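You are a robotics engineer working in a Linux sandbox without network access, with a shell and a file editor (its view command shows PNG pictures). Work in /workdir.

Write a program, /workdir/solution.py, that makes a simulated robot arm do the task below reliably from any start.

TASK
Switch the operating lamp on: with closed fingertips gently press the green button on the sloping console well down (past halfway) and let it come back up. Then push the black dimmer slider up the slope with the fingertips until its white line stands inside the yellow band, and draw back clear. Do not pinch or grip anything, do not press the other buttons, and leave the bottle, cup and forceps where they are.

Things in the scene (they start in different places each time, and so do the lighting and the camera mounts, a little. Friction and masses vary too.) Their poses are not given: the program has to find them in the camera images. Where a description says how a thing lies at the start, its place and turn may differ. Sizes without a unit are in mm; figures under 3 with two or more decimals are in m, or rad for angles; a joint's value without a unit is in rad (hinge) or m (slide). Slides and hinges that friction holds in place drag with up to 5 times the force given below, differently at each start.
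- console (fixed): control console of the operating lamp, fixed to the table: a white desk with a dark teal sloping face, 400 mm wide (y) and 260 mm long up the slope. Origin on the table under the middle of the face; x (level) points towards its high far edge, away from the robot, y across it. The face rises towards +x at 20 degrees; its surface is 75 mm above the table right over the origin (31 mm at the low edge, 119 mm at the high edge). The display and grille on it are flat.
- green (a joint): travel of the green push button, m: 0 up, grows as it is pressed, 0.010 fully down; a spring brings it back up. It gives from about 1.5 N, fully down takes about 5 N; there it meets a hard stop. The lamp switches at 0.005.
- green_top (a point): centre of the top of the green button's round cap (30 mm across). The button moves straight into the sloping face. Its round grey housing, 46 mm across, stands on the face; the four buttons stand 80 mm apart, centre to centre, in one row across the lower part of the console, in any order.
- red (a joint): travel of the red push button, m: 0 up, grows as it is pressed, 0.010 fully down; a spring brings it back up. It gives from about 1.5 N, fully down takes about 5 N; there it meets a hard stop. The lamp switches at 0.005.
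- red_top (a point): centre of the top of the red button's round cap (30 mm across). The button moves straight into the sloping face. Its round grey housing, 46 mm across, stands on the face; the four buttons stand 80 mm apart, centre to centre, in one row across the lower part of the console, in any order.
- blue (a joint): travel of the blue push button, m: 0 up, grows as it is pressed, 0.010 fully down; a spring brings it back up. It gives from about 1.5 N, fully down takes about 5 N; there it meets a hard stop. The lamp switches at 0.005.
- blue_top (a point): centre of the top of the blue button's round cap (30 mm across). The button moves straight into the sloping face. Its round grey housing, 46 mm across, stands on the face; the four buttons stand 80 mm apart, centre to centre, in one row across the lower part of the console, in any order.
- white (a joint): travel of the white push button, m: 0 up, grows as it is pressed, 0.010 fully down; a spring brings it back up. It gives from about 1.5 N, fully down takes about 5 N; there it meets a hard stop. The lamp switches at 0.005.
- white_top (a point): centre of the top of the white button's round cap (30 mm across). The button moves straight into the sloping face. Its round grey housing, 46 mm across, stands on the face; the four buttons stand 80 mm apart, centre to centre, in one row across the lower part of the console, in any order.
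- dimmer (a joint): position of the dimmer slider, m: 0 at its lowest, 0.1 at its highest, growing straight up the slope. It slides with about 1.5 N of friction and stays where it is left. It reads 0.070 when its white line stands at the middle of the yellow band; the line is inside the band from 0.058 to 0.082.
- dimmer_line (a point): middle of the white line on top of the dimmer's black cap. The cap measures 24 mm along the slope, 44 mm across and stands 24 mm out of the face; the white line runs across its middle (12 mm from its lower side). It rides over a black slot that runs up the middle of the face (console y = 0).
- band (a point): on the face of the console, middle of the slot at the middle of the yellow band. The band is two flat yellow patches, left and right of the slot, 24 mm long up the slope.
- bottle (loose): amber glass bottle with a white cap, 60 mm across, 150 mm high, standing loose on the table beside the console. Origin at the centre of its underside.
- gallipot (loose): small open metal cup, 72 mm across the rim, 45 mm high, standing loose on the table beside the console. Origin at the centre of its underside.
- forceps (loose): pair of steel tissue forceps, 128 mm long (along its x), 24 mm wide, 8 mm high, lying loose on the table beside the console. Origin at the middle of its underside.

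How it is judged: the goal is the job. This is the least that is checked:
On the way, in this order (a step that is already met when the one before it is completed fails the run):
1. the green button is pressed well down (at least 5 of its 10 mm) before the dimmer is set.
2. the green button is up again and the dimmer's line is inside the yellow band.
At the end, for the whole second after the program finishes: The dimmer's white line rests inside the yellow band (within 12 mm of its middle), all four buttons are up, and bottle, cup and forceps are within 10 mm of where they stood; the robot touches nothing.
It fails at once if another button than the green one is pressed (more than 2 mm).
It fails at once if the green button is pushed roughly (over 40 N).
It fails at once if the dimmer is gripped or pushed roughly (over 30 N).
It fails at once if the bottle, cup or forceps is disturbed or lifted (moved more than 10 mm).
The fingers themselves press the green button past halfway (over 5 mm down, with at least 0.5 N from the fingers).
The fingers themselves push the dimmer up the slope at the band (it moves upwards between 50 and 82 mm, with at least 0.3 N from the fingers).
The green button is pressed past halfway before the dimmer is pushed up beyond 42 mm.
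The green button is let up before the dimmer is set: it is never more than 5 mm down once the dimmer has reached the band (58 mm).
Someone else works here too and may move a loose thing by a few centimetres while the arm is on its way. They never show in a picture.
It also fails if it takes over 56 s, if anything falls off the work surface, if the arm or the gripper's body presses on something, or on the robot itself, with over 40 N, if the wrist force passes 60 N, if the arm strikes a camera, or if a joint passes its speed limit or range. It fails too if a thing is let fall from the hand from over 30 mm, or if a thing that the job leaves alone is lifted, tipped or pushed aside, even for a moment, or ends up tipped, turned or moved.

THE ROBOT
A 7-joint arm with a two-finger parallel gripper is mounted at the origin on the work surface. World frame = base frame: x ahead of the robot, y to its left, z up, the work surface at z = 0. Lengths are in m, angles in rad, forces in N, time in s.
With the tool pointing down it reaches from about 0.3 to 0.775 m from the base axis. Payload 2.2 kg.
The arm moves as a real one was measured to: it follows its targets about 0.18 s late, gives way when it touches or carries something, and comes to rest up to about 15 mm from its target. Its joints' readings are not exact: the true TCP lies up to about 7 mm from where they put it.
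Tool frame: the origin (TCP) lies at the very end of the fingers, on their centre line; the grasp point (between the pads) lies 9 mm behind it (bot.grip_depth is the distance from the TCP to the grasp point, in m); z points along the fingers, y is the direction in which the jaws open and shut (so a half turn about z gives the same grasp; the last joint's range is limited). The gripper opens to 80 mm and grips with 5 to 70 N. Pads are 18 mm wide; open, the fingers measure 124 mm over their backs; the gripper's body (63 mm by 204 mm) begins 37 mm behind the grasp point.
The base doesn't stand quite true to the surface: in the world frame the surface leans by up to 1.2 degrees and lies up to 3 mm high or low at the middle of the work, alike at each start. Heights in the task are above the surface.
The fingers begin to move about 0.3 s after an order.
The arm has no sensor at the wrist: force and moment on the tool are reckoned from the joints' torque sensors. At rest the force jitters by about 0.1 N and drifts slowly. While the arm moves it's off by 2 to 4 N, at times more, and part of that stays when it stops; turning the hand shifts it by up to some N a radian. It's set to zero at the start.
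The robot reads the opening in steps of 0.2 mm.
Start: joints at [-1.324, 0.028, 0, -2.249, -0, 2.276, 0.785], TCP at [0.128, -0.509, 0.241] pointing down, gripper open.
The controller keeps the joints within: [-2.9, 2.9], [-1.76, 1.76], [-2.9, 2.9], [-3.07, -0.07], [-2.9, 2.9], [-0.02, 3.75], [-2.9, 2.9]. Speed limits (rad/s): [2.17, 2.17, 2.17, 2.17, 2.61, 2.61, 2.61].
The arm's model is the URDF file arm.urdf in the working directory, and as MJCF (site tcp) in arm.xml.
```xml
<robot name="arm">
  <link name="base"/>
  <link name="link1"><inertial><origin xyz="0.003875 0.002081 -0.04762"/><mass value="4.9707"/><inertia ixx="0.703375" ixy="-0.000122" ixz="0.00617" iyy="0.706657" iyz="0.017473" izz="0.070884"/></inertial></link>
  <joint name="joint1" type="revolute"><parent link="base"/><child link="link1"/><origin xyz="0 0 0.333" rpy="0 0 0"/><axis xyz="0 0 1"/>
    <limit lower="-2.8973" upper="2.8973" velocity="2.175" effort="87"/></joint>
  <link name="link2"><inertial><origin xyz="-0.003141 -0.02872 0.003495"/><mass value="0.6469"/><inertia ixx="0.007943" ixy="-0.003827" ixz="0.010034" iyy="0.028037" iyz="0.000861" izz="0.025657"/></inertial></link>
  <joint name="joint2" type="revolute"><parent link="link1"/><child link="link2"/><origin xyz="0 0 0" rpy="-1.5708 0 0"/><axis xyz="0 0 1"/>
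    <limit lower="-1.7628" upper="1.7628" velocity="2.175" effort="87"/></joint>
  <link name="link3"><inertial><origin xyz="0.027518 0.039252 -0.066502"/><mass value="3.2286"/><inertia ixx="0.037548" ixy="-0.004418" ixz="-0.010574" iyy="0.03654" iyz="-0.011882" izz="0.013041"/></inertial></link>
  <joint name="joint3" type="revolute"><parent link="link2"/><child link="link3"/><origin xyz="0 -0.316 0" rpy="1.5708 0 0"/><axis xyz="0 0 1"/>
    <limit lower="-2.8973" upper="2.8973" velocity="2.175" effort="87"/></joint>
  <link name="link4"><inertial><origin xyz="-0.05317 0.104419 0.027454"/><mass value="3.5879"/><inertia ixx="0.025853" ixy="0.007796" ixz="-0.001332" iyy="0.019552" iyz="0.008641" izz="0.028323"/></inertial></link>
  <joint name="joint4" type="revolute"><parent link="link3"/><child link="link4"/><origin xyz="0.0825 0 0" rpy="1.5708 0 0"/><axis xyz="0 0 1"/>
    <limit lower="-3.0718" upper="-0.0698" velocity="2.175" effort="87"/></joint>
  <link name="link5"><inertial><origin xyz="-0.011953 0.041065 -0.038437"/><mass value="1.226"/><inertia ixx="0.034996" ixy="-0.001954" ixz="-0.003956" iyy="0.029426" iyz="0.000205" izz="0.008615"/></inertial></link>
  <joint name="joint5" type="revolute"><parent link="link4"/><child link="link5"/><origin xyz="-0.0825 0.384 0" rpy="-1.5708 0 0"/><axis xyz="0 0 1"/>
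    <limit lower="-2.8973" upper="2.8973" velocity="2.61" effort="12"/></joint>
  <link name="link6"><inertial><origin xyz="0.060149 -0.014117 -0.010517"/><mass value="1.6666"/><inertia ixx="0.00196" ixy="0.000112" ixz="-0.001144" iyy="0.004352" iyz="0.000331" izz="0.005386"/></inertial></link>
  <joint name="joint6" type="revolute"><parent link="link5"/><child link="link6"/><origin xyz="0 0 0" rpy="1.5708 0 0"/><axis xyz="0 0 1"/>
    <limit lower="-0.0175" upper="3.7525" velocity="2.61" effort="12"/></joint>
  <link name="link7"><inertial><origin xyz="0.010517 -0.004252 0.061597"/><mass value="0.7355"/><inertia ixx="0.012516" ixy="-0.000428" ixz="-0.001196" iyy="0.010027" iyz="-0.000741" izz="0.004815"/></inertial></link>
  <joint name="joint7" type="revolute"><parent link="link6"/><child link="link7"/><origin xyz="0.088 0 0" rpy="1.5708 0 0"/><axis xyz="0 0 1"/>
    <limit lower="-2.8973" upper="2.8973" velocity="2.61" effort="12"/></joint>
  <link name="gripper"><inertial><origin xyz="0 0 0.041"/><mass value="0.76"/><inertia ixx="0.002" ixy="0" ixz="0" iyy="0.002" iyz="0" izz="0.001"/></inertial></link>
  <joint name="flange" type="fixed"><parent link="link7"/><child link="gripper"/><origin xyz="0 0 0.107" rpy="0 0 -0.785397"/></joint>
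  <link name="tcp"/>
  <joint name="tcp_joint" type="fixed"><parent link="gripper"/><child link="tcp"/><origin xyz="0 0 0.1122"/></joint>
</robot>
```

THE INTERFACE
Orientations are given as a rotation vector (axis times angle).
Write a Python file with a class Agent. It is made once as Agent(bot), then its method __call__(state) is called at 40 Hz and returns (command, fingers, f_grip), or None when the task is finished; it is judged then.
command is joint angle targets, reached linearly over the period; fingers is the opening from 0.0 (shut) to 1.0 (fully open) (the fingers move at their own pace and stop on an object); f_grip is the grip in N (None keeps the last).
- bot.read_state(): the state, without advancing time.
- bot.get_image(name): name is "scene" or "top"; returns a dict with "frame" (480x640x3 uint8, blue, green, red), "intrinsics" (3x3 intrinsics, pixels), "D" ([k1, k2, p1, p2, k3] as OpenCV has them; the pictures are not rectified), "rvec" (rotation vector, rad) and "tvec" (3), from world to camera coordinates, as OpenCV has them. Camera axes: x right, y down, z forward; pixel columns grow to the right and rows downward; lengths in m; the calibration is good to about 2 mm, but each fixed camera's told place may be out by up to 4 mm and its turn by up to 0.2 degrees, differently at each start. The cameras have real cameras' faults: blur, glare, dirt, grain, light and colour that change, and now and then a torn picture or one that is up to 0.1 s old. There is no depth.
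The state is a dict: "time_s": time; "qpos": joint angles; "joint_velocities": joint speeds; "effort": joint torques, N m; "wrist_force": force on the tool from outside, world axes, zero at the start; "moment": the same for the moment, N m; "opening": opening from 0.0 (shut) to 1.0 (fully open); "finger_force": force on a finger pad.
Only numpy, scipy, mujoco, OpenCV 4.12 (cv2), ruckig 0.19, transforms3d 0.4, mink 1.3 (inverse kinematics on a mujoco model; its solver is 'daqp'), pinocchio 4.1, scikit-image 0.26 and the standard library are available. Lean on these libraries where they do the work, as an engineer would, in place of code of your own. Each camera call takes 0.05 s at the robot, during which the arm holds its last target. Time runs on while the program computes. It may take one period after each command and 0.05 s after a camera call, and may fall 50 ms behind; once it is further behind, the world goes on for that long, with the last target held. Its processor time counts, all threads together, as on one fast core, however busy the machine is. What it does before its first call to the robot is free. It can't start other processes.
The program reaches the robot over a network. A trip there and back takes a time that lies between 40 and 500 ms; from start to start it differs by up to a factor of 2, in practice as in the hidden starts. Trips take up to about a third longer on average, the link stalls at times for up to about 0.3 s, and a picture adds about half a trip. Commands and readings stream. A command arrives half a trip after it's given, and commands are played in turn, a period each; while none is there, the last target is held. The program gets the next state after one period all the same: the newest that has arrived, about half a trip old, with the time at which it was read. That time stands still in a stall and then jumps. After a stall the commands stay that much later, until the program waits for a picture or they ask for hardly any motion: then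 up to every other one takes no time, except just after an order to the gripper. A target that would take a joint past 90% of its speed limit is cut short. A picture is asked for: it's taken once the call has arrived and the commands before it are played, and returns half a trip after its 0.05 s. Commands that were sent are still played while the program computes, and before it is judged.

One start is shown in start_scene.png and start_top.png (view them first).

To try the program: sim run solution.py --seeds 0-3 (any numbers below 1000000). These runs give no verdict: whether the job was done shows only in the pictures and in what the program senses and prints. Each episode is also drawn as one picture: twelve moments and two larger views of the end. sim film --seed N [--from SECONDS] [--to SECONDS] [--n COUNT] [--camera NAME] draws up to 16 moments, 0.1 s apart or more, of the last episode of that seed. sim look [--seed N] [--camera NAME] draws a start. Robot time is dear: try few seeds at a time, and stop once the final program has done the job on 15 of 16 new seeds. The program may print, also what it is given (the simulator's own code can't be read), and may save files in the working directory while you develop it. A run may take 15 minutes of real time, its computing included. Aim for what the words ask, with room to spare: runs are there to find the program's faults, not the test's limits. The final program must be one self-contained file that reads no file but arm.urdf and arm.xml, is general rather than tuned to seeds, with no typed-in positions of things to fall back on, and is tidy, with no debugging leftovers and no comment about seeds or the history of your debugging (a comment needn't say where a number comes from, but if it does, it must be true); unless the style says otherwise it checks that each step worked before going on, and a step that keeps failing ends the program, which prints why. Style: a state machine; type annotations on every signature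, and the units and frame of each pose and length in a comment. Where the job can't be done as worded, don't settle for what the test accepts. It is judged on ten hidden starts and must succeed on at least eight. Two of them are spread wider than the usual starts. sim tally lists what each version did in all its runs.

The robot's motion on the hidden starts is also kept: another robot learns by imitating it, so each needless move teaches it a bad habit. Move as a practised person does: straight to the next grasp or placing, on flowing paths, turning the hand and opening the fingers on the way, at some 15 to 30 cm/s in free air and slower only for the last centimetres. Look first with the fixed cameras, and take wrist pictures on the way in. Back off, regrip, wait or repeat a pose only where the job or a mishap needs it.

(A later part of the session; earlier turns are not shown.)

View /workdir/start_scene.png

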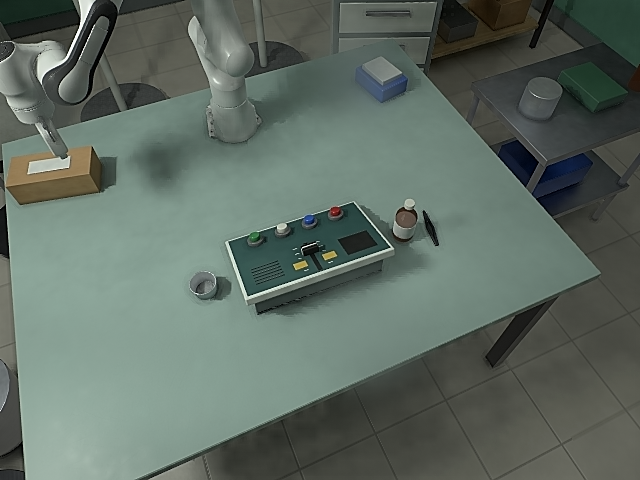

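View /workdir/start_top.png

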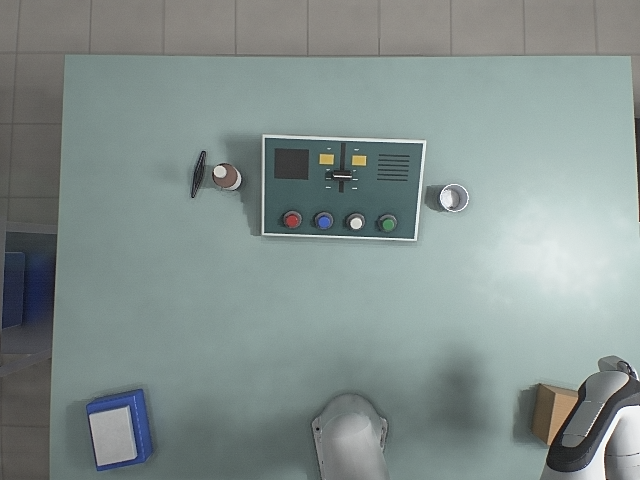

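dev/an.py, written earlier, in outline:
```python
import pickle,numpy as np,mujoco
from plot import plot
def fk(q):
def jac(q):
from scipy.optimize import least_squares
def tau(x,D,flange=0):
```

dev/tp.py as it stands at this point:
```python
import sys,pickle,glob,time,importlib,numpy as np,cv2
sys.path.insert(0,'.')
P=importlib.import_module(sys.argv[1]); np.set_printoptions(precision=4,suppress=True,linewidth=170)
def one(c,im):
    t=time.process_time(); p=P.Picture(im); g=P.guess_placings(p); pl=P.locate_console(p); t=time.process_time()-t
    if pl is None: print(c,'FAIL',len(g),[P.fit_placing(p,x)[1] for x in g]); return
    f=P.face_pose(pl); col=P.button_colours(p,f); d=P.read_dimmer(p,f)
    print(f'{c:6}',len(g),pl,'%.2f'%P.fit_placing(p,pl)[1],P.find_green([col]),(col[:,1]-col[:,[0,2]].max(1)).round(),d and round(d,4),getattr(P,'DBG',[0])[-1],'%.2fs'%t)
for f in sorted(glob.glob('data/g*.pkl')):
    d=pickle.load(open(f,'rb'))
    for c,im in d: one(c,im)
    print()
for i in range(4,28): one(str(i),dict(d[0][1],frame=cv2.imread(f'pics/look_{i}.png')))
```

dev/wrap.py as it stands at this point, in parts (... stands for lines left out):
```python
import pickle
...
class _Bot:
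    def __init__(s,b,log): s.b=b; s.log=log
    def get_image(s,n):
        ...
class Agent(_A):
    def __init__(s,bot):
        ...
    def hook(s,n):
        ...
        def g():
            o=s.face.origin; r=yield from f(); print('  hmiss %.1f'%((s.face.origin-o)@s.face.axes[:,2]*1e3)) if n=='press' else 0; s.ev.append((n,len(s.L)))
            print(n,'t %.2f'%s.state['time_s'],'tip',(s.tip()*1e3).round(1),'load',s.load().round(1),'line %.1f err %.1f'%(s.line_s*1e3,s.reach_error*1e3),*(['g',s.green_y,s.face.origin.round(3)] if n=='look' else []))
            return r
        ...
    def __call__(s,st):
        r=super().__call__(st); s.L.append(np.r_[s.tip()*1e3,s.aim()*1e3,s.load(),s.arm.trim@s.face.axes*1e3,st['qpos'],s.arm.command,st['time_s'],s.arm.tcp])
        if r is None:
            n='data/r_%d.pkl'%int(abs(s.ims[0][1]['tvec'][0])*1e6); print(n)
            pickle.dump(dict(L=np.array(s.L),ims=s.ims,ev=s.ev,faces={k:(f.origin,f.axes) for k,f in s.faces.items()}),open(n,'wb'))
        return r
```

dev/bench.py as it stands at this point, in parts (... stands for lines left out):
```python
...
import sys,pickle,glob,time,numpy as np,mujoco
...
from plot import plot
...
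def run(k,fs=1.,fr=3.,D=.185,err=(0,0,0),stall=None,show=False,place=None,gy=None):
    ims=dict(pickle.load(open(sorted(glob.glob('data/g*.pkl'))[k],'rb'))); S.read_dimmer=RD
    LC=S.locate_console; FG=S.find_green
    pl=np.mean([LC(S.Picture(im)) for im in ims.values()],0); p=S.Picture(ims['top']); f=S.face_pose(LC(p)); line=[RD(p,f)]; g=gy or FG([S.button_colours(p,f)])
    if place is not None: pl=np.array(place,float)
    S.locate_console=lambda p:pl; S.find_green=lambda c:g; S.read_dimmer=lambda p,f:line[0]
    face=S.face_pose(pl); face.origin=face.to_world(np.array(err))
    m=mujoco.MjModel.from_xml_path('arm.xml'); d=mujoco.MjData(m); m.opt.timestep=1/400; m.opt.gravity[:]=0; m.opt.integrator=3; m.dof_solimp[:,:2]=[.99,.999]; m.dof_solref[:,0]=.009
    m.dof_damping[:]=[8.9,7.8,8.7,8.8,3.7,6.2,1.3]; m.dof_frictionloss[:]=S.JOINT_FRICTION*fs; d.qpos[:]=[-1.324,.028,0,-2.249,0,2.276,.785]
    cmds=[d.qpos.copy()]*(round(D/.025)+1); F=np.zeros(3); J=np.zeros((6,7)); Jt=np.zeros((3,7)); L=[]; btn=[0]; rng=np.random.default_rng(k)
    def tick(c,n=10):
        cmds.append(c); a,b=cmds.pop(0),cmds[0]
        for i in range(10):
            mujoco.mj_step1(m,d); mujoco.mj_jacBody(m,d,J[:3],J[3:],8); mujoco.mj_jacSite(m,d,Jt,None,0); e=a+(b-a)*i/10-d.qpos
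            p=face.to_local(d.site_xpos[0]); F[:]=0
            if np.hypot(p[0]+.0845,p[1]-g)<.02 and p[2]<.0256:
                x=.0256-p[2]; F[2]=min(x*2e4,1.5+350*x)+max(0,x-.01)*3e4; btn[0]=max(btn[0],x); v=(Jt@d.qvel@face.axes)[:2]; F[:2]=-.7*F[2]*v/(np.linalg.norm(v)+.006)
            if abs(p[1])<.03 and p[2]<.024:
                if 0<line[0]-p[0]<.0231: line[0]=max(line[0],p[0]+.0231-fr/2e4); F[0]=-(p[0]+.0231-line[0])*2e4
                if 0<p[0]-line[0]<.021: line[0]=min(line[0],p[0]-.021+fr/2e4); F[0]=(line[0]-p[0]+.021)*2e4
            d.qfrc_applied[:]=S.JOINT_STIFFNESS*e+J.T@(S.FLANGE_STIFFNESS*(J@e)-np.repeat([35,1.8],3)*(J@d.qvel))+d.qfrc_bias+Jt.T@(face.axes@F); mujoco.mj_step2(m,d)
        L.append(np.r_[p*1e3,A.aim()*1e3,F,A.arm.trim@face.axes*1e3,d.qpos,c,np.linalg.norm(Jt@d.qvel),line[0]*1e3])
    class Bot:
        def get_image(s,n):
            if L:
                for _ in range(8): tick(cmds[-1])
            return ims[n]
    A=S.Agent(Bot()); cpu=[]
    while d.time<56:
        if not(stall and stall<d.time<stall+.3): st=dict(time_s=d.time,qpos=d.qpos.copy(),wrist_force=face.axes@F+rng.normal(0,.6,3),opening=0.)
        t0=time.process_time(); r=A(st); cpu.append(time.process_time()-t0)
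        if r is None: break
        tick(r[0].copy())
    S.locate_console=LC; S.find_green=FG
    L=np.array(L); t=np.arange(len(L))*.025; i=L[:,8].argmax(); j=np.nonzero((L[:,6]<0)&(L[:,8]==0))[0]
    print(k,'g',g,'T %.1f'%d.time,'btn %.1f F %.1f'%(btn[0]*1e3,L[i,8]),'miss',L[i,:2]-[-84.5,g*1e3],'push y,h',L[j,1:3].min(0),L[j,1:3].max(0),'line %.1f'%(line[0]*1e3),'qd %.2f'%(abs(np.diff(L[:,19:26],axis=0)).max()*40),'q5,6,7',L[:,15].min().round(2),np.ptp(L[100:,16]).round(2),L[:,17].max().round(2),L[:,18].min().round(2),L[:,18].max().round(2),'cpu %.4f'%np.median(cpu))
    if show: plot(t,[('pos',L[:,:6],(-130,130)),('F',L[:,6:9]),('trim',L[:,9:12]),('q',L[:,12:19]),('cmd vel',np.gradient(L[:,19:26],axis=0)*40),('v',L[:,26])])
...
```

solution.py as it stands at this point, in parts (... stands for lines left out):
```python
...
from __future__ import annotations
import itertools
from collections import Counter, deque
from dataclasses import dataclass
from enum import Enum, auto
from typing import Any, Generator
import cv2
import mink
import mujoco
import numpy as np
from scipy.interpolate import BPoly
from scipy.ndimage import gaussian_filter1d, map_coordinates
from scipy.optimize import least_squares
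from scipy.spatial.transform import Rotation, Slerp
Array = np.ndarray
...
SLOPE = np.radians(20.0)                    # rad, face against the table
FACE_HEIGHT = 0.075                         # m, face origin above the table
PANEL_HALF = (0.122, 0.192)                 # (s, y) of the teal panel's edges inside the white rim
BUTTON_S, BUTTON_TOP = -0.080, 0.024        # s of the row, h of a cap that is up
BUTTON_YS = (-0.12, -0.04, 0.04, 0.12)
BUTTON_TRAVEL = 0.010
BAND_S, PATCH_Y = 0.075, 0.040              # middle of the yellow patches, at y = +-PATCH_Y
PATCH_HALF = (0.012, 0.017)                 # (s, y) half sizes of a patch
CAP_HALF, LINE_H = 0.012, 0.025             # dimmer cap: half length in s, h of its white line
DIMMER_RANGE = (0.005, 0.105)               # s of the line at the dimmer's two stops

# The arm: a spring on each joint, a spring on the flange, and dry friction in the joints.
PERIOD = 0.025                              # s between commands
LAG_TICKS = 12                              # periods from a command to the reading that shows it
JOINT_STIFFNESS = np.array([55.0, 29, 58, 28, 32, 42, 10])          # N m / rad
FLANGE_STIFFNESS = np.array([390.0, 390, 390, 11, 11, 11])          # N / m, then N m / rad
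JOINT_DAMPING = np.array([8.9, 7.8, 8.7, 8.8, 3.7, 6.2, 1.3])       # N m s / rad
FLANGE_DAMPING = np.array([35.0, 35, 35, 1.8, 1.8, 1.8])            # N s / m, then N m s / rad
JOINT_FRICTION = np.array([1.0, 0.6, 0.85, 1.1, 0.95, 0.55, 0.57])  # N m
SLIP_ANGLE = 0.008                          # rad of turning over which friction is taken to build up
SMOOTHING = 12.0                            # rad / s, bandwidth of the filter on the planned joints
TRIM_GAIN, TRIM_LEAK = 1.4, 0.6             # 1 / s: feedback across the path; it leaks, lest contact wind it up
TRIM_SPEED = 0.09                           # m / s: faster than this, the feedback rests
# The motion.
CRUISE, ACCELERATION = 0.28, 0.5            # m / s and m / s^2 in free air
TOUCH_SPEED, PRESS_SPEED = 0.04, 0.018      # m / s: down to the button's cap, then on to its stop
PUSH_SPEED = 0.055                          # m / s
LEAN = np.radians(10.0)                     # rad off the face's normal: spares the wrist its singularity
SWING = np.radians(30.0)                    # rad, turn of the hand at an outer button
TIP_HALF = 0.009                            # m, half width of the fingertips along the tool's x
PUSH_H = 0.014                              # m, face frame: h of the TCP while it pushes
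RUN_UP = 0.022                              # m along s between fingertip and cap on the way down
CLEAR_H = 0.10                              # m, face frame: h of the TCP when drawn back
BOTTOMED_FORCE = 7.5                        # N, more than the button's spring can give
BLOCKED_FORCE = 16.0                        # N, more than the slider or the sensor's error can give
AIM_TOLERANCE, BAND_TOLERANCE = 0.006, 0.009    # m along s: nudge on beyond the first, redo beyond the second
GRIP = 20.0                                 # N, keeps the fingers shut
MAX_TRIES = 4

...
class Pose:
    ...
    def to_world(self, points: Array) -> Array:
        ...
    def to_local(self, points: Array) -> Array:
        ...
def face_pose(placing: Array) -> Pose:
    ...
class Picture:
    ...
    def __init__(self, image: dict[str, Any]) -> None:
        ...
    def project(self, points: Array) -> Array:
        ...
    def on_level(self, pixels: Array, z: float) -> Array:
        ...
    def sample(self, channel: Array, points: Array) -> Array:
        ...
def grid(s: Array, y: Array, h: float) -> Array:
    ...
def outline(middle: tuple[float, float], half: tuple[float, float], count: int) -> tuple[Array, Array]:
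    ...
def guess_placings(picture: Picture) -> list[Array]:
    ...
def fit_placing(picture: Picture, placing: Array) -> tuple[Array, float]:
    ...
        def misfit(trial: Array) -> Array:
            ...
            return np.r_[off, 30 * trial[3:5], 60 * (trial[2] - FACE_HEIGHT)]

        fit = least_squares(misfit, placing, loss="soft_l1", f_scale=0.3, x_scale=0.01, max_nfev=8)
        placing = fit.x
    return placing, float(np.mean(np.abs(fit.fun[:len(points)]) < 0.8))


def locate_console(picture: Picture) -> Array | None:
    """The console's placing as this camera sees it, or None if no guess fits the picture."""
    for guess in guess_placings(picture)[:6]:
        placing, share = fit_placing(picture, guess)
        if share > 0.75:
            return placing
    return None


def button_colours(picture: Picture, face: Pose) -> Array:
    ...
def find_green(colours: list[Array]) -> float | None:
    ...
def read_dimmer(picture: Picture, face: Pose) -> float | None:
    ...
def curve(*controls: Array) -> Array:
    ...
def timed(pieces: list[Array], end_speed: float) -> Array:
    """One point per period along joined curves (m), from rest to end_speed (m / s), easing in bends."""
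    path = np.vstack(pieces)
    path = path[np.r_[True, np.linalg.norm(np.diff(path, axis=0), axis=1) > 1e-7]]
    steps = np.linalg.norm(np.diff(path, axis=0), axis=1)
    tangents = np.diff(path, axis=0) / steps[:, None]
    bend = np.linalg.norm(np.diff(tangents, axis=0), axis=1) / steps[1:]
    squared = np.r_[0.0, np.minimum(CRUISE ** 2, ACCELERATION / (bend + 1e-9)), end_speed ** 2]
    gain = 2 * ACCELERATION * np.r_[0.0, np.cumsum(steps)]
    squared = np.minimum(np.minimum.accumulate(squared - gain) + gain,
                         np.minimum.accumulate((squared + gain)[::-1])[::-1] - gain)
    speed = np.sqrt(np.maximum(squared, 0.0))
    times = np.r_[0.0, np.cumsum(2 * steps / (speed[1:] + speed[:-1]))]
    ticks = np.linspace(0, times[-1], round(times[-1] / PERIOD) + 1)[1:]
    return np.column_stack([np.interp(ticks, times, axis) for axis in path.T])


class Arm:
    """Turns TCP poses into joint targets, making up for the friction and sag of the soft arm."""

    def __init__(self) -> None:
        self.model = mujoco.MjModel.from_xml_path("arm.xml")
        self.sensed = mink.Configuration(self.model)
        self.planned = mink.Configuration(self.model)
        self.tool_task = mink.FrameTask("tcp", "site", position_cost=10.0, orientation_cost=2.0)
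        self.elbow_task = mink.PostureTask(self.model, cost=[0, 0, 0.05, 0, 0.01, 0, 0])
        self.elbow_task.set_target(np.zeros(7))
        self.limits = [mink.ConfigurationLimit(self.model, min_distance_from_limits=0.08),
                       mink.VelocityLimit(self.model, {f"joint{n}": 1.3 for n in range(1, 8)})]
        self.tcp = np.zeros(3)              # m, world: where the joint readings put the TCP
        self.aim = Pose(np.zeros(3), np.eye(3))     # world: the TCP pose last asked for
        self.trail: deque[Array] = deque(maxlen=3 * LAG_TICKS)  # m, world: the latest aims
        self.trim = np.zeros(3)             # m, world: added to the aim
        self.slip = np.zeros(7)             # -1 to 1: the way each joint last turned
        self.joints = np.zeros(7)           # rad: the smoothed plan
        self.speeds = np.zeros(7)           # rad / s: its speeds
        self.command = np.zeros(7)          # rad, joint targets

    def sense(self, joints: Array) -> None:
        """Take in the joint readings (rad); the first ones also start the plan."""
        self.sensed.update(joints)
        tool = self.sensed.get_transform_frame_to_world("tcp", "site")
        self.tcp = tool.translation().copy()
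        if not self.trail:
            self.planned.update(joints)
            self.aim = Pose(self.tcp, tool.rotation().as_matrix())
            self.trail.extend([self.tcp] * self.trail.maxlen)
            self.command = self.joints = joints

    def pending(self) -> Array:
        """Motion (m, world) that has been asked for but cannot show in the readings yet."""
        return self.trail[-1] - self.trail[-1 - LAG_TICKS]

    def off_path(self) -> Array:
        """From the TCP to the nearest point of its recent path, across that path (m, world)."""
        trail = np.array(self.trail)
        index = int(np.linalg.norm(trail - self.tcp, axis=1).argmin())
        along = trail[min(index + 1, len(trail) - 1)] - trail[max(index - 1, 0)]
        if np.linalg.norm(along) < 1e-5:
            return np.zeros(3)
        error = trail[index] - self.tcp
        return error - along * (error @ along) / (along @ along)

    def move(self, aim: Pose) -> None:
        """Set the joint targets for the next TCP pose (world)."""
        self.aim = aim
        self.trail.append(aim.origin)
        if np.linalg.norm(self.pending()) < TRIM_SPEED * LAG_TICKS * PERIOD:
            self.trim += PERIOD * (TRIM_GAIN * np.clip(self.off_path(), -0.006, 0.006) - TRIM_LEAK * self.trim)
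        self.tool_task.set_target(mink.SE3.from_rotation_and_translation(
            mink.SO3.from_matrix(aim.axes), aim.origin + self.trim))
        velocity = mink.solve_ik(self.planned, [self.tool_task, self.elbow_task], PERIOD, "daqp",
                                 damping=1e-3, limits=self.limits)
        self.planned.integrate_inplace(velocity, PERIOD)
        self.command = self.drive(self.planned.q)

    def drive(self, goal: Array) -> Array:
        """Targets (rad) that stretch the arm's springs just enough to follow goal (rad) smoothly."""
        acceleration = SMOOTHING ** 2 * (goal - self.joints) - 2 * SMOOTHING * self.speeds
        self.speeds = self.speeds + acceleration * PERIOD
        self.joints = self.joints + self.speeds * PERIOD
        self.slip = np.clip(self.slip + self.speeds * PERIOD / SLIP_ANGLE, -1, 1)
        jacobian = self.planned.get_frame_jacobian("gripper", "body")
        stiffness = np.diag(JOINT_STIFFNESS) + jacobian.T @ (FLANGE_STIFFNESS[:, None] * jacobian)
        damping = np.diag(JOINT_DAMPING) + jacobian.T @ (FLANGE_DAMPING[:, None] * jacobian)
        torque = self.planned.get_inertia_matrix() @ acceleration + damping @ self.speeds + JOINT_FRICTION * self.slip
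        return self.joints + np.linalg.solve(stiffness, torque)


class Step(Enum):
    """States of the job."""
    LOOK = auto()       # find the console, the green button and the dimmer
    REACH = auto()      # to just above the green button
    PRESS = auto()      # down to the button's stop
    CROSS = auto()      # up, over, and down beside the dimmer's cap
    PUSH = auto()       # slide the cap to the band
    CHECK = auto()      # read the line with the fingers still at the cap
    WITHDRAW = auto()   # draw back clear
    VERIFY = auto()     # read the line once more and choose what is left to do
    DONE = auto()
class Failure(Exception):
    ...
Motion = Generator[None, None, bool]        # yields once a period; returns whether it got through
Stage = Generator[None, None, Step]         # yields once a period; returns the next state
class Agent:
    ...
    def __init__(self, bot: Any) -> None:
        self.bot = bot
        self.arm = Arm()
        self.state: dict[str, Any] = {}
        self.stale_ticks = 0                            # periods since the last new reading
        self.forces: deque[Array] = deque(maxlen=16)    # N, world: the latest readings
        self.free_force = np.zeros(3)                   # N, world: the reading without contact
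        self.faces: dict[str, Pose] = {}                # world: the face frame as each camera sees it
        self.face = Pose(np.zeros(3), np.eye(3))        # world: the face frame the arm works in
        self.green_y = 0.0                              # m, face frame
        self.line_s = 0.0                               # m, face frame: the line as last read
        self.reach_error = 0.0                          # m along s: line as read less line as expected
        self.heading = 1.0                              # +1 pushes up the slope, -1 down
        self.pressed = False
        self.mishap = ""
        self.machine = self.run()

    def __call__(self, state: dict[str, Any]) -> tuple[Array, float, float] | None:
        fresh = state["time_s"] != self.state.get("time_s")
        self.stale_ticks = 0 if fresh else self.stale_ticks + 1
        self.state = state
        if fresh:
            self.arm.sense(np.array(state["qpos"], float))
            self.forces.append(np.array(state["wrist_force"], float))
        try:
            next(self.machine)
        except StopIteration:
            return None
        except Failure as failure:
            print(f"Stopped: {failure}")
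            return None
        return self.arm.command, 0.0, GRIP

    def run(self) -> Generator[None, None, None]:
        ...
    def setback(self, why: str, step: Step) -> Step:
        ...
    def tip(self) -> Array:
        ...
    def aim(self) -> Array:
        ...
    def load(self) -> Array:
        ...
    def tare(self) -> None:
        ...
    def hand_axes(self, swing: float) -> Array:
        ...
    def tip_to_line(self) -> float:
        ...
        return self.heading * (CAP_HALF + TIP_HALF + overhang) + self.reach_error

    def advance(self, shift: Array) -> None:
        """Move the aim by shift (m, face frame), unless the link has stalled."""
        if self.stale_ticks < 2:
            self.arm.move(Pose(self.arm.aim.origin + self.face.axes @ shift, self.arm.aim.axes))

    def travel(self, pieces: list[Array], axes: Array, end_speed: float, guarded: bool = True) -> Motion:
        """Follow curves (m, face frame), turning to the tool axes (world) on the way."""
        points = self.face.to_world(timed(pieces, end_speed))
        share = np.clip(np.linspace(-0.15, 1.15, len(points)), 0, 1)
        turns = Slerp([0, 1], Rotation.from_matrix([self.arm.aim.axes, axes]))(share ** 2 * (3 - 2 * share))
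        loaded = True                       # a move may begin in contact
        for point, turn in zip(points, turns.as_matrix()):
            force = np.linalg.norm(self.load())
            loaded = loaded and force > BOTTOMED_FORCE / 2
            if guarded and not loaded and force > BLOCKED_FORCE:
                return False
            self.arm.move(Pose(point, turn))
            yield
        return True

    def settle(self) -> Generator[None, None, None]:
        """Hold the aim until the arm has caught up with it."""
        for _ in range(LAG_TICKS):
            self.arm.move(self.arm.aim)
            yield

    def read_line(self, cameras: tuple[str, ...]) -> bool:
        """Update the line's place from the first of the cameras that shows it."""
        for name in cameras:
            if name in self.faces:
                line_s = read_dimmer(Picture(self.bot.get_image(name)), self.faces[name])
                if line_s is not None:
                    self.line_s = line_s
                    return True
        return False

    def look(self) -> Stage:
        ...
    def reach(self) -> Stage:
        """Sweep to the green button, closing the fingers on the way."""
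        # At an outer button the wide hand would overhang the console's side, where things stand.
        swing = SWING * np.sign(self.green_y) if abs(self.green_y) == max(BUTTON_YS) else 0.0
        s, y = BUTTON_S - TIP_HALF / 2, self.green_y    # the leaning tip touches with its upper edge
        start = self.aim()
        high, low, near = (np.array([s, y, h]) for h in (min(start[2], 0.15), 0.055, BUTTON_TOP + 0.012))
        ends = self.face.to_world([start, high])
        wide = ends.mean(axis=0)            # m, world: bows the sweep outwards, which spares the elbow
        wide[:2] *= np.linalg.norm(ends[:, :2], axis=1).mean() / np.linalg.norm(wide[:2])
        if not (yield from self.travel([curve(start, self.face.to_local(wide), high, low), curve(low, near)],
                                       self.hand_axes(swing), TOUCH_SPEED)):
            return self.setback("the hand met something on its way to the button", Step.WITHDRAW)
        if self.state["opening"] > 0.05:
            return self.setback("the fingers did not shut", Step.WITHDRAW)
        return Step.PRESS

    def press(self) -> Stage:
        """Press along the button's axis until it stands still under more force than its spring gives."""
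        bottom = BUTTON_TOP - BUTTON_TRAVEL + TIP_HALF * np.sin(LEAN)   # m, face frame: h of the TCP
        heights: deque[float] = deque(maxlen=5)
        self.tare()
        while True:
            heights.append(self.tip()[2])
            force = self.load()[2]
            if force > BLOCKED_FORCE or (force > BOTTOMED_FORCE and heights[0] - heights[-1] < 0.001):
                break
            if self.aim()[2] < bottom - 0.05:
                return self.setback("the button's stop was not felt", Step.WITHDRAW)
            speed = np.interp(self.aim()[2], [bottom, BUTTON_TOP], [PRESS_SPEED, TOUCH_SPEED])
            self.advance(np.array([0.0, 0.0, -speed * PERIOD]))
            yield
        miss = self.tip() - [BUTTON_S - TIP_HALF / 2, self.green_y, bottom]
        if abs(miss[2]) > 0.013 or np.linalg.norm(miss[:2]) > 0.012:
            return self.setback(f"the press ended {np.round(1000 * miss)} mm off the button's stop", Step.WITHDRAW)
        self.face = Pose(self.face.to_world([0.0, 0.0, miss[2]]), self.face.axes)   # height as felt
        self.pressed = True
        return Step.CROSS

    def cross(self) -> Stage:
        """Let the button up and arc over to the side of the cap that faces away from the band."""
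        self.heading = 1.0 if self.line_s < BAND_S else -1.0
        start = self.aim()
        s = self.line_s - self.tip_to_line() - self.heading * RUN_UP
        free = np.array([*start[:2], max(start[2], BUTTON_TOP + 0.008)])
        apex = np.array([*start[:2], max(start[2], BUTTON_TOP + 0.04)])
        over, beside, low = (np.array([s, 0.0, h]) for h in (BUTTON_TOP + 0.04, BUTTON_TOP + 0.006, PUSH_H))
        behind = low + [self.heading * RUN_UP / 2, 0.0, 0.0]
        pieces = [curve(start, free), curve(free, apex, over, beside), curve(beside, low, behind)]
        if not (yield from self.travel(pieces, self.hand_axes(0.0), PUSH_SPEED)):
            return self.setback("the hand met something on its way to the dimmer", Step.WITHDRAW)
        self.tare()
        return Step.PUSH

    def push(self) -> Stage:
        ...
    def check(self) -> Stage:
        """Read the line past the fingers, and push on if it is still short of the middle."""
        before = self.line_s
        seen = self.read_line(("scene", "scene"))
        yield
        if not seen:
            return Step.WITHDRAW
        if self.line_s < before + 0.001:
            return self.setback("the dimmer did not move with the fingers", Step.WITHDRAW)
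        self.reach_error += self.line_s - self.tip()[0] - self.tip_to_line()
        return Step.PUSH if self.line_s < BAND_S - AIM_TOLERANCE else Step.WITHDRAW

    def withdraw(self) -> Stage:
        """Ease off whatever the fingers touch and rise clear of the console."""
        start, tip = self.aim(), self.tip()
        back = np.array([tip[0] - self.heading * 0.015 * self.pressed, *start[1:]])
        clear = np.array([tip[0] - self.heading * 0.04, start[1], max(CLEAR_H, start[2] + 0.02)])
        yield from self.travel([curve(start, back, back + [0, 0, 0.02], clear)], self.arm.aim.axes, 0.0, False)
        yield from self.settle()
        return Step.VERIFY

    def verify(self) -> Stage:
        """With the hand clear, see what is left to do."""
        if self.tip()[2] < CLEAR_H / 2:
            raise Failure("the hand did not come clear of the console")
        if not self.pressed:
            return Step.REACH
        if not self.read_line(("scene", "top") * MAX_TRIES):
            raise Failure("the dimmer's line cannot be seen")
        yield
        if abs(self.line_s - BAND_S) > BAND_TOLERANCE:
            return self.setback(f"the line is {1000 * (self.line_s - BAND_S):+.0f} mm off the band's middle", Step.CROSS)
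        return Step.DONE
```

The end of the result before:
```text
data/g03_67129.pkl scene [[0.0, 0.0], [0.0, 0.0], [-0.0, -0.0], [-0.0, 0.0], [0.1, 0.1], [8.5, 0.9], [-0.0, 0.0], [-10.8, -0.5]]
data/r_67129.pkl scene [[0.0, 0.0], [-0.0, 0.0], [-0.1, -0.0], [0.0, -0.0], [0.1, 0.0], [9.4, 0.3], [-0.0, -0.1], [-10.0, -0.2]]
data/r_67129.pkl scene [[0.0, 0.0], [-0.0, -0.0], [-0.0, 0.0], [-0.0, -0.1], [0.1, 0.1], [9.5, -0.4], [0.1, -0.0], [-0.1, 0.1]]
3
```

```bash
cd /workdir; python - <<'E'
s=open('solution.py').read()
def rep(a,b):
    global s
    assert s.count(a)==1,a
    s=s.replace(a,b)
def span(a,b,new):
    global s
    i=s.index(a); j=s.index(b,i); s=s[:i]+new+s[j:]
rep('''LAG_TICKS = 12                              # periods from a command to the reading that shows it
''','''LAG_TICKS = 13                              # periods from an aim to the reading that shows it, stalls aside
READING_BIAS = np.array([0.005, 0, 0.005])  # m, face frame: the TCP as read less as found, at the console
''')
rep('CLEAR_H = 0.10 ','CLEAR_H = 0.12 ')
rep('''PUSH_H = 0.014 ''','''PRESS_S = BUTTON_S - TIP_HALF               # m, face frame: s of the TCP; the leaning tip's upper edge presses
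PUSH_H = 0.014 ''')
span('def locate_console','def curve','''def locate_console(picture: Picture, guesses: list[Array]) -> Array | None:
    """The console's placing as this camera sees it, or None if no guess fits the picture."""
    best, best_share = None, 0.75
    for guess in guesses[:8]:
        placing, share = fit_placing(picture, guess)
        if share > best_share:
            best, best_share = placing, share
        if share > 0.9:
            break
    return best


def greenness(picture: Picture, face: Pose, s: Array) -> Array:
    """Green over red and blue (grey levels) on each raised cap's top, at s (m from its middle, face frame)."""
    across = np.linspace(-0.007, 0.007, 7)
    caps = face.to_world(np.array([grid(BUTTON_S + s, y + across, BUTTON_TOP) for y in BUTTON_YS]))
    rim = face.to_world(outline((0, 0), (PANEL_HALF[0] + 0.004, PANEL_HALF[1] + 0.004), 12)[0])
    channels = cv2.split(picture.bgr)
    white = np.array([np.median(picture.sample(channel, rim)) for channel in channels])
    colours = np.array([picture.sample(channel, caps).mean(axis=(1, 2)) for channel in channels])
    blue, green, red = colours * (white.mean() / white)[:, None]
    return green - np.maximum(blue, red)


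def find_green(views: list[tuple[Picture, Pose]]) -> float | None:
    """y (m, face frame) of the green button, or None if unclear. Glare seldom blinds both views."""
    scores = np.mean([greenness(picture, face, np.linspace(-0.007, 0.007, 7)) for picture, face in views], axis=0)
    second, best = np.sort(scores)[-2:]
    return BUTTON_YS[int(scores.argmax())] if best > 6 and best - second > 6 else None


def green_is_up(picture: Picture, face: Pose, green_y: float) -> bool:
    """Seen slantwise from beyond the console, a sunken cap leaves the rear of its raised top empty."""
    rear, front = (greenness(picture, face, np.linspace(*ends, 4))[BUTTON_YS.index(green_y)]
                   for ends in ((-0.009, -0.005), (0.005, 0.009)))
    return bool(rear > 0.4 * front)


def read_dimmer(picture: Picture, face: Pose, near: float = np.mean(DIMMER_RANGE),
                reach: float = 0.06) -> float | None:
    """s of the dimmer's line, sought within reach of near (all m, face frame); None if unseen."""
    step, flank = 0.0005, 10                # m along s; steps from the bright line to the dark cap
    s = np.arange(near - reach - flank * step, near + reach + flank * step, step)
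    strip = picture.sample(picture.grey, face.to_world(grid(s, np.linspace(-0.017, 0.017, 18), LINE_H)))
    thirds = gaussian_filter1d(strip.reshape(len(s), 3, -1).mean(axis=2), 1.6, axis=0)
    ridge = (thirds[flank:-flank] - np.maximum(thirds[:-2 * flank], thirds[2 * flank:])).min(axis=1)
    return float(s[flank + ridge.argmax()]) if ridge.max() > 12 else None


''')
rep('deque(maxlen=3 * LAG_TICKS)  #','deque(maxlen=4 * LAG_TICKS)  #')
rep('''        self.trim = np.zeros(3) ''','''        self.stale = 0                      # periods since the last new reading
        self.backlog = 0                    # periods by which stalls of the link have delayed the commands
        self.trim = np.zeros(3) ''')
rep('''        """Take in the joint readings (rad); the first ones also start the plan."""
''','''        """Take in new joint readings (rad); the first ones also start the plan."""
        self.backlog, self.stale = max(self.backlog, self.stale), 0
''')
rep('''        return self.trail[-1] - self.trail[-1 - LAG_TICKS]
''','''        lag = min(LAG_TICKS + self.backlog + self.stale, len(self.trail) - 1)
        return self.trail[-1] - self.trail[-1 - lag]
''')
rep('''        if np.linalg.norm(self.pending()) < TRIM_SPEED * LAG_TICKS * PERIOD:
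''','''        if np.linalg.norm(self.pending()) < TRIM_SPEED * (LAG_TICKS + self.backlog) * PERIOD:
''')
rep('''        self.stale_ticks = 0                            # periods since the last new reading
''','')
rep('''        self.faces: dict[str, Pose] = {}                # world: the face frame as each camera sees it
''','''        self.seen_face = Pose(np.zeros(3), np.eye(3))   # world: the face frame as the scene camera sees it
''')
span('''        fresh = state["time_s"]''','        try:','''        if state["time_s"] == self.state.get("time_s"):
            self.arm.stale += 1
        else:
            self.arm.sense(np.array(state["qpos"], float))
            self.forces.append(np.array(state["wrist_force"], float))
        self.state = state
''')
span('        """Move the aim by shift','    def travel','''        """Move the aim by shift (m, face frame)."""
        self.arm.move(Pose(self.arm.aim.origin + self.face.axes @ shift, self.arm.aim.axes))

''')
span('    def read_line','    def reach','''    def picture(self, camera: str) -> Picture:
        """Take a picture. It waits for the commands already sent, which clears their backlog."""
        self.arm.backlog = self.arm.stale = 0
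        return Picture(self.bot.get_image(camera))

    def look(self) -> Stage:
        """Find the console in both fixed cameras, then the green button and the line on it."""
        pictures = [self.picture("top"), self.picture("scene")]
        own, other = (guess_placings(picture)[:4] for picture in pictures)
        placings = [locate_console(pictures[0], own + other), locate_console(pictures[1], other + own)]
        yield
        if any(placing is None for placing in placings):
            return self.setback("the console does not show clearly", Step.LOOK)
        if np.linalg.norm(placings[0][:3] - placings[1][:3]) > 0.025:
            return self.setback("the cameras disagree on the console's place", Step.LOOK)
        views = [(picture, face_pose(placing)) for picture, placing in zip(pictures, placings)]
        green_y = find_green(views)
        lines = [line_s for view in views if (line_s := read_dimmer(*view)) is not None]
        if green_y is None or not lines:
            return self.setback("the green button or the dimmer's line does not show clearly", Step.LOOK)
        face = face_pose(np.mean(placings, axis=0))
        self.face, self.seen_face = Pose(face.to_world(READING_BIAS), face.axes), views[1][1]
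        self.green_y, self.line_s = green_y, min(lines)
        return Step.REACH

''')
span('        s, y = BUTTON_S - TIP_HALF / 2','        ends =','''        start = self.aim()
        high, low, near = (np.array([PRESS_S, self.green_y, h])
                           for h in (min(start[2], 0.14), 0.075, BUTTON_TOP + 0.012))
''')
span('''        if not (yield from self.travel([curve(start, self.face''','''            return self.setback("the hand met''','''        sweep = curve(start, self.face.to_local(wide), high, low, near)
        if not (yield from self.travel([sweep], self.hand_axes(swing), TOUCH_SPEED)):
''')
rep('[BUTTON_S - TIP_HALF / 2, self.green_y, bottom]','[PRESS_S, self.green_y, bottom]')
rep('> 0.0015:','> 0.002:')
span('        before = self.line_s\n','    def withdraw','''        line_s = read_dimmer(self.picture("scene"), self.seen_face, BAND_S, 0.02)
        yield
        if line_s is None:
            return self.setback("the line does not show near the band", Step.WITHDRAW)
        if line_s < self.line_s + 0.001:
            return self.setback("the dimmer did not move with the fingers", Step.WITHDRAW)
        self.line_s = line_s
        self.reach_error += line_s - self.tip()[0] - self.tip_to_line()
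        return Step.PUSH if line_s < BAND_S - AIM_TOLERANCE else Step.WITHDRAW

''')
span('        if not self.read_line(("scene", "top")','        if abs(self.line_s - BAND_S)','''        for _ in range(MAX_TRIES):
            picture = self.picture("scene")
            line_s = read_dimmer(picture, self.seen_face)
            yield
            if line_s is not None and green_is_up(picture, self.seen_face, self.green_y):
                break
        else:
            raise Failure("the dimmer's line cannot be seen" if line_s is None else "the green button stays down")
        self.line_s = line_s
''')
rep("# read the line once more and choose what is left to do","# see the line and the button once more and choose what is left to do")
open('solution.py','w').write(s)

s=open('dev/wrap.py').read()
rep("faces={k:(f.origin,f.axes) for k,f in s.faces.items()}","faces={'scene':(s.seen_face.origin,s.seen_face.axes)}")
rep("'load',s.load()","'bl',s.arm.backlog,'load',s.load()")
open('dev/wrap.py','w').write(s)
s=open('dev/bench.py').read()
rep("pl=np.mean([LC(S.Picture(im)) for im in ims.values()],0); p=S.Picture(ims['top']); f=S.face_pose(LC(p)); line=[RD(p,f)]; g=gy or FG([S.button_colours(p,f)])","lc=lambda p:LC(p,S.guess_placings(p)); pl=np.mean([lc(S.Picture(im)) for im in ims.values()],0); p=S.Picture(ims['top']); f=S.face_pose(lc(p)); line=[RD(p,f)]; g=gy or FG([(p,f)])")
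rep("lambda p:pl;","lambda p,g:pl; S.green_is_up=lambda *a:True;")
rep("lambda p,f:line[0]","lambda p,f,n=.055,r=.06:line[0] if abs(line[0]-n)<r else None")
rep("np.array(err))","np.array(err)+S.READING_BIAS)")
rep("[-84.5,","[-89,")
rep("np.hypot(p[0]+.0845","np.hypot(p[0]+.085")
rep("cmds.append(c); a,b=cmds.pop(0),cmds[0]","cmds.append(c)\n        if stall and stall<d.time<stall+.3: a=b=cmds[0]\n        else: a,b=cmds.pop(0),cmds[0]")
rep("for _ in range(8): tick(cmds[-1])","for _ in range(len(cmds)): tick(cmds[-1])\n                del cmds[8:]")
s+='''    print('stalls'); [run(1,stall=x,fr=5) for x in (1,4,5.5,7,7.5,7.8)]
    print('errors'); [run(3,err=e) for e in ((.012,0,0),(-.007,0,0),(-.012,0,0),(0,0,.009),(0,0,-.009),(0,0,.02))]; run(3,fr=30)
'''
open('dev/bench.py','w').write(s)
E
OMP_NUM_THREADS=1 python dev/bench.py | grep -v Done
rm pics/look_*; for s in $(seq 10 59); do for c in top scene; do p=$(sim look --seed $s --camera $c | sed 's/.*: //'); mv $p data/look_${s}_$c.png; done; done
cat > dev/tp.py <<'E'
import sys,pickle,glob,numpy as np,cv2
sys.path.insert(0,'.'); import solution as S
np.set_printoptions(precision=3,suppress=True,linewidth=170)
ref=dict(pickle.load(open('data/g03_67129.pkl','rb')))
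for k in range(10,60):
    ps=[S.Picture(dict(ref[c],frame=cv2.imread(f'data/look_{k}_{c}.png'))) for c in('top','scene')]
    gs=[S.guess_placings(p) for p in ps]; sh=[[round(S.fit_placing(p,x)[1],2) for x in g] for p,g in zip(ps,gs)]
    pl=[S.locate_console(p,g[:4]) for p,g in zip(ps,gs)]
    if any(x is None for x in pl): print(k,'FAIL',sh); continue
    v=[(p,S.face_pose(x)) for p,x in zip(ps,pl)]; g=S.find_green(v); sc=np.sort(np.mean([S.greenness(*w,np.linspace(-.007,.007,7)) for w in v],0))[-2:]
    f=v[1][1]; print(k,sh,pl[0][[0,1,5]],g,sc.round(),[round(S.read_dimmer(*w) or -1,4) for w in v],S.green_is_up(ps[1],f,g),S.green_is_up(ps[1],S.Pose(f.to_world([0,0,.01]),f.axes),g))
E
python dev/tp.py
```

```text
0 g -0.12 T 9.2 btn 10.3 F 13.6 miss [1.  0.6] push y,h [-1.9 12.3] [ 3.8 15. ] line 75.5 qd 0.94 q5,6,7 -2.77 0.19 3.06 0.78 1.54 cpu 0.0002
1 g 0.04 T 9.7 btn 10.3 F 13.0 miss [2.  1.1] push y,h [-1.7  7. ] [ 0.  13.4] line 75.3 qd 1.05 q5,6,7 -2.67 0.16 2.96 0.78 1.08 cpu 0.0002
2 g -0.04 T 9.1 btn 10.3 F 13.4 miss [0.5 0.7] push y,h [-1.3 12.9] [ 3.5 15.5] line 75.5 qd 1.03 q5,6,7 -2.71 0.13 3.01 0.78 1.03 cpu 0.0002
3 g 0.04 T 9.3 btn 10.3 F 12.9 miss [1.2 1. ] push y,h [-1.5  7.4] [ 0.1 14.4] line 75.2 qd 1.03 q5,6,7 -2.63 0.1 2.95 0.78 1.05 cpu 0.0002
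4 g -0.04 T 9.1 btn 10.3 F 14.2 miss [1.7 1.5] push y,h [-0.2 11.9] [ 2.1 13.2] line 75.6 qd 1.02 q5,6,7 -2.86 0.16 3.11 0.62 0.97 cpu 0.0002
5 g -0.04 T 9.6 btn 10.3 F 12.7 miss [0.3 1.3] push y,h [-1.2  8.4] [ 0.7 15.5] line 75.1 qd 1.06 q5,6,7 -2.63 0.18 2.91 0.78 1.47 cpu 0.0002
6 g 0.12 T 9.4 btn 10.3 F 13.5 miss [0.9 1.2] push y,h [-1.  12.4] [ 0.2 14.4] line 75.5 qd 0.92 q5,6,7 -2.81 0.3 3.01 0.55 0.92 cpu 0.0002
7 g -0.12 T 9.5 btn 10.3 F 13.9 miss [1.7 0.9] push y,h [-1.9  7.6] [ 2.4 14.1] line 75.2 qd 0.95 q5,6,7 -2.85 0.25 3.09 0.78 1.5 cpu 0.0002
0 g -0.12 T 8.5 btn 10.3 F 14.5 miss [1.3 0.7] push y,h [-1.7 11.4] [ 2.1 14.4] line 75.5 qd 0.87 q5,6,7 -2.83 0.22 3.13 0.78 1.25 cpu 0.0002
0 g 0.12 T 9.4 btn 10.3 F 12.9 miss [0.5 2. ] push y,h [-1.  11.3] [ 0.3 14. ] line 75.3 qd 0.90 q5,6,7 -2.74 0.37 2.98 0.78 1.15 cpu 0.0002
0 g -0.12 T 9.7 btn 10.3 F 13.9 miss [-0.5  1.9] push y,h [-0.2 12.8] [ 1.7 15.3] line 75.3 qd 1.88 q5,6,7 -2.99 0.33 3.01 0.78 2.82 cpu 0.0002
0 g 0.12 T 10.8 btn 10.2 F 11.4 miss [-0.4  2.4] push y,h [-1.5 11.7] [-0.2 14.3] line 75.3 qd 0.70 q5,6,7 -2.71 0.26 2.74 0.78 2.13 cpu 0.0002
0 g -0.12 T 9.2 btn 10.2 F 9.9 miss [ 1.3 -1.7] push y,h [-0.3 11.8] [ 2.  14.2] line 75.4 qd 1.07 q5,6,7 -2.25 0.05 2.53 -0.25 0.86 cpu 0.0002
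0 g 0.12 T 9.1 btn 10.2 F 12.2 miss [ 1.2 -1.1] push y,h [-0.4 12.1] [ 0.7 15.2] line 75.4 qd 1.83 q5,6,7 -2.48 0.21 2.82 -0.87 0.83 cpu 0.0002
0 g -0.12 T 8.8 btn 10.3 F 14.5 miss [1.2 0. ] push y,h [ 0.1 11.4] [ 0.7 14.3] line 75.4 qd 1.99 q5,6,7 -2.87 0.7 3.11 0.44 0.85 cpu 0.0002
0 g 0.12 T 9.6 btn 10.3 F 14.4 miss [0.6 1.7] push y,h [-1.3 11.3] [-0.  14.1] line 75.4 qd 1.81 q5,6,7 -2.99 0.69 3.11 0.46 1.13 cpu 0.0002
stalls
1 g 0.04 T 10.6 btn 10.3 F 14.9 miss [2.4 1.2] push y,h [-1.6  9.8] [ 0.2 14.5] line 75.4 qd 0.95 q5,6,7 -2.66 0.17 2.96 0.78 1.07 cpu 0.0002
1 g 0.04 T 10.6 btn 10.3 F 15.1 miss [2.8 1. ] push y,h [-1.7  9.8] [ 0.3 14.4] line 75.4 qd 0.95 q5,6,7 -2.66 0.15 2.96 0.78 1.07 cpu 0.0002
1 g 0.04 T 10.2 btn 10.3 F 12.9 miss [1.3 0.8] push y,h [-2.5 10.2] [ 0.5 15.2] line 75.3 qd 0.95 q5,6,7 -2.66 0.15 2.96 0.78 1.06 cpu 0.0002
1 g 0.04 T 10.4 btn 10.3 F 12.9 miss [1.3 0.8] push y,h [-1.6  9.2] [-0.  14.3] line 75.9 qd 0.95 q5,6,7 -2.66 0.15 2.96 0.78 1.06 cpu 0.0002
1 g 0.04 T 10.2 btn 10.3 F 12.9 miss [1.3 0.8] push y,h [-1.6  9.2] [-0.1 14.3] line 75.3 qd 0.96 q5,6,7 -2.66 0.15 2.96 0.78 1.06 cpu 0.0002
1 g 0.04 T 9.7 btn 10.3 F 12.9 miss [1.3 0.8] push y,h [-1.6  9.2] [-0.2 14.3] line 75.4 qd 1.02 q5,6,7 -2.66 0.15 2.96 0.78 1.06 cpu 0.0002
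errors
3 g 0.04 T 10.0 btn 10.3 F 12.9 miss [-10.8   1. ] push y,h [-1.  10.8] [-0.2 13.6] line 75.4 qd 0.94 q5,6,7 -2.63 0.1 2.95 0.78 1.05 cpu 0.0002
3 g 0.04 T 9.1 btn 10.3 F 12.9 miss [8.2 1. ] push y,h [-1.5 11.1] [-0.2 15. ] line 82.4 qd 0.91 q5,6,7 -2.63 0.1 2.95 0.78 1.05 cpu 0.0002
Setback: the line is +12 mm off the band's middle
3 g 0.04 T 13.1 btn 10.3 F 12.9 miss [13.2  1. ] push y,h [-1.5 11.3] [-0.2 16.1] line 75.1 qd 1.25 q5,6,7 -2.63 0.1 2.95 0.78 1.05 cpu 0.0002
3 g 0.04 T 8.6 btn 10.3 F 14.4 miss [1.1 0.7] push y,h [-1. 11.] [-0.2 14.5] line 75.4 qd 0.90 q5,6,7 -2.63 0.1 2.94 0.78 1.05 cpu 0.0002
3 g 0.04 T 9.6 btn 10.3 F 12.5 miss [1.2 0.5] push y,h [-1.6 10.9] [-0.3 14.4] line 75.4 qd 0.92 q5,6,7 -2.63 0.1 2.97 0.78 1.06 cpu 0.0002
Setback: the press ended [ 1. -1. 20.] mm off the button's stop
Setback: the press ended [ 1.  1. 20.] mm off the button's stop
Setback: the press ended [ 1.  1. 20.] mm off the button's stop
Setback: the press ended [ 1.  1. 20.] mm off the button's stop
Stopped: REACH was tried 4 times; the press ended [ 1.  1. 20.] mm off the button's stop
10 [[1.0, 0.42, 0.47], [0.97, 0.59, 0.65, 0.6]] [ 0.567 -0.097 -0.148] 0.04 [-3. 45.] [0.016, 0.017] True False
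11 [[1.0], [1.0]] [0.567 0.076 0.096] 0.04 [-1. 38.] [0.025, 0.0255] True False
12 [[1.0], [0.99]] [ 0.6    0.157 -0.075] 0.12 [-4. 48.] [0.0375, 0.0385] True False
13 [[1.0], [1.0]] [ 0.574 -0.027  0.089] -0.04 [-3. 46.] [0.04, 0.0405] True False
14 [[1.0, 0.44], [0.99, 0.62]] [ 0.521 -0.103 -0.25 ] 0.04 [-8. 46.] [0.025, 0.026] True False
15 [[1.0, 0.42], [0.99]] [0.604 0.032 0.04 ] -0.12 [-7. 40.] [0.022, 0.023] True False
16 [[1.0], [1.0]] [ 0.621 -0.157  0.103] 0.12 [-4. 44.] [0.0195, 0.0205] True False
17 [[1.0], [0.98, 0.73, 0.53]] [ 0.553 -0.076 -0.059] 0.04 [-1. 65.] [0.025, 0.026] True False
18 [[0.97, 0.4], [0.99]] [0.585 0.077 0.013] 0.04 [-1. 21.] [0.033, 0.0335] True False
19 [[1.0], [0.97, 0.71, 0.48]] [ 0.577  0.111 -0.597] -0.12 [-3. 45.] [0.032, 0.033] True False
20 [[1.0, 0.49, 0.46], [1.0, 0.56]] [ 0.599 -0.071  0.14 ] 0.04 [-5. 35.] [0.0245, 0.0255] True False
21 [[1.0], [1.0]] [ 0.636  0.055 -0.251] 0.04 [-3. 28.] [0.021, 0.022] True False
22 [[1.0], [0.99, 0.41]] [ 0.624 -0.208  0.256] -0.12 [-6. 44.] [0.008, 0.009] True False
23 [[1.0], [0.99, 0.52, 0.68, 0.57]] [ 0.612  0.081 -0.167] 0.04 [-5. 45.] [0.0245, 0.026] True False
24 [[1.0], [0.98, 0.49]] [ 0.634 -0.05  -0.263] -0.04 [-6. 46.] [0.03, 0.0315] True False
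25 [[1.0, 0.45, 0.41, 0.47], [0.98]] [ 0.609 -0.227  0.131] -0.12 [-4. 35.] [0.0295, 0.0305] True False
26 [[1.0, 0.35], [1.0]] [ 0.516 -0.166 -0.448] 0.12 [-4. 25.] [0.0305, 0.031] True False
27 [[1.0], [0.97, 0.65, 0.56, 0.58]] [ 0.599 -0.118 -0.152] 0.04 [-6. 52.] [0.007, 0.008] True False
28 [[1.0], [0.98, 0.73, 0.51]] [0.61  0.173 0.044] -0.04 [-8. 38.] [0.013, 0.0145] True False
29 [[1.0], [0.99, 0.5]] [ 0.606 -0.087  0.143] -0.12 [-6. 40.] [0.015, 0.016] True False
30 [[1.0], [0.98, 0.44, 0.57, 0.53]] [ 0.593 -0.066 -0.28 ] -0.04 [-3. 40.] [0.0085, 0.01] True False
31 [[1.0], [0.99]] [ 0.636 -0.077  0.089] -0.12 [-3. 27.] [0.0275, 0.028] True False
32 [[1.0], [0.98, 0.57]] [ 0.572 -0.035  0.043] -0.12 [-8. 41.] [0.0055, 0.0065] True False
33 [[1.0], [1.0]] [ 0.64   0.059 -0.304] -0.12 [-3. 43.] [0.038, 0.0385] True False
34 [[1.0], [1.0]] [0.534 0.039 0.033] 0.04 [-7. 48.] [0.029, 0.03] True False
35 [[1.0, 0.43], [0.98]] [ 0.548 -0.117 -0.278] 0.04 [-3. 22.] [0.0195, 0.021] True False
36 [[1.0], [0.98, 0.58, 0.55]] [0.597 0.087 0.142] -0.04 [-6. 43.] [0.0065, 0.0075] True False
37 [[1.0, 0.47], [1.0]] [ 0.635  0.028 -0.27 ] 0.12 [-5. 52.] [0.019, 0.02] True False
38 [[1.0], [0.98]] [ 0.607 -0.121 -0.01 ] -0.12 [-3. 43.] [0.028, 0.029] True False
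39 [[1.0, 0.36], [0.98, 0.6, 0.6]] [ 0.574  0.072 -0.197] -0.12 [-0. 29.] [0.0145, 0.0155] True False
40 [[1.0], [1.0, 0.57]] [ 0.634 -0.063 -0.263] -0.04 [-1. 49.] [0.024, 0.0255] True False
41 [[1.0], [0.99, 0.45]] [ 0.585 -0.001  0.344] 0.12 [-8. 41.] [0.033, 0.0335] True False
42 [[1.0], [0.98]] [0.547 0.032 0.097] -0.12 [-3. 45.] [0.037, 0.038] True False
43 [[1.0], [1.0]] [ 0.588 -0.165  0.006] 0.04 [-6. 41.] [0.026, 0.027] True False
44 [[1.0, 0.43, 0.47, 0.39, 0.47, 0.38], [0.98, 0.53, 0.58, 0.6, 0.56]] [ 0.588 -0.062 -0.039] 0.04 [-5. 39.] [0.008, 0.0095] True False
45 [[1.0, 0.55, 0.43], [1.0, 0.52, 0.55, 0.57]] [ 0.574 -0.081 -0.272] 0.04 [-1. 53.] [0.007, 0.0075] True False
46 [[1.0], [1.0, 0.52]] [ 0.567 -0.19  -0.047] -0.04 [-4. 26.] [0.0055, 0.0065] True False
47 [[1.0], [0.99]] [0.612 0.085 0.177] -0.04 [-5. 40.] [0.025, 0.026] True False
48 [[1.0], [1.0]] [ 0.564 -0.097 -0.036] -0.12 [-5. 39.] [0.028, 0.029] True False
49 [[1.0], [1.0, 0.6, 0.6]] [0.584 0.033 0.058] 0.12 [-3. 41.] [0.0065, 0.0075] True False
50 [[1.0], [1.0]] [0.623 0.022 0.097] -0.12 [-10.  37.] [0.03, 0.031] True False
51 [[1.0], [1.0]] [ 0.55  -0.11  -0.576] -0.04 [-8. 42.] [0.0135, 0.0145] True False
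52 [[1.0], [0.98]] [ 0.534  0.132 -0.048] 0.04 [-5. 47.] [0.0195, 0.0205] True False
53 [[1.0], [0.99, 0.54, 0.48]] [0.616 0.057 0.35 ] -0.04 [-4. 54.] [0.006, 0.007] True False
54 [[1.0], [0.99]] [0.594 0.114 0.017] 0.12 [-1. 24.] [0.0095, 0.01] True False
55 [[1.0], [0.97]] [ 0.675  0.105 -0.489] 0.12 [-2. 35.] [0.0075, 0.008] True False
56 [[1.0, 0.36, 0.47, 0.41], [1.0]] [ 0.575 -0.116  0.23 ] -0.12 [-1. 57.] [0.0195, 0.02] True False
57 [[1.0, 0.4], [0.99, 0.55]] [0.54  0.072 0.195] 0.04 [-2. 51.] [0.0385, 0.04] True False
58 [[1.0], [1.0]] [0.509 0.175 0.387] 0.04 [-5. 37.] [-1, 0.03] True False
59 [[1.0], [1.0, 0.69]] [ 0.595  0.053 -0.204] 0.04 [-7. 33.] [0.037, 0.038] True False
Traceback (most recent call last):
  File "/workdir/dev/bench.py", line 52, in <module>
    print('errors'); [run(3,err=e) for e in ((.012,0,0),(-.007,0,0),(-.012,0,0),(0,0,.009),(0,0,-.009),(0,0,.02))]; run(3,fr=30)
                      ~~~^^^^^^^^^
  File "/workdir/dev/bench.py", line 45, in run
    print(k,'g',g,'T %.1f'%d.time,'btn %.1f F %.1f'%(btn[0]*1e3,L[i,8]),'miss',L[i,:2]-[-89,g*1e3],'push y,h',L[j,1:3].min(0),L[j,1:3].max(0),'line %.1f'%(line[0]*1e3),'qd %.2f'%(abs(np.diff(L[:,19:26],axis=0)).max()*40),'q5,6,7',L[:,15].min().round(2),np.ptp(L[100:,16]).round(2),L[:,17].max().round(2),L[:,18].min().round(2),L[:,18].max().round(2),'cpu %.4f'%np.median(cpu))
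                                                                                                              ~~~~~~~~~~~~^^^
ValueError: zero-size array to reduction operation minimum which has no identity
```

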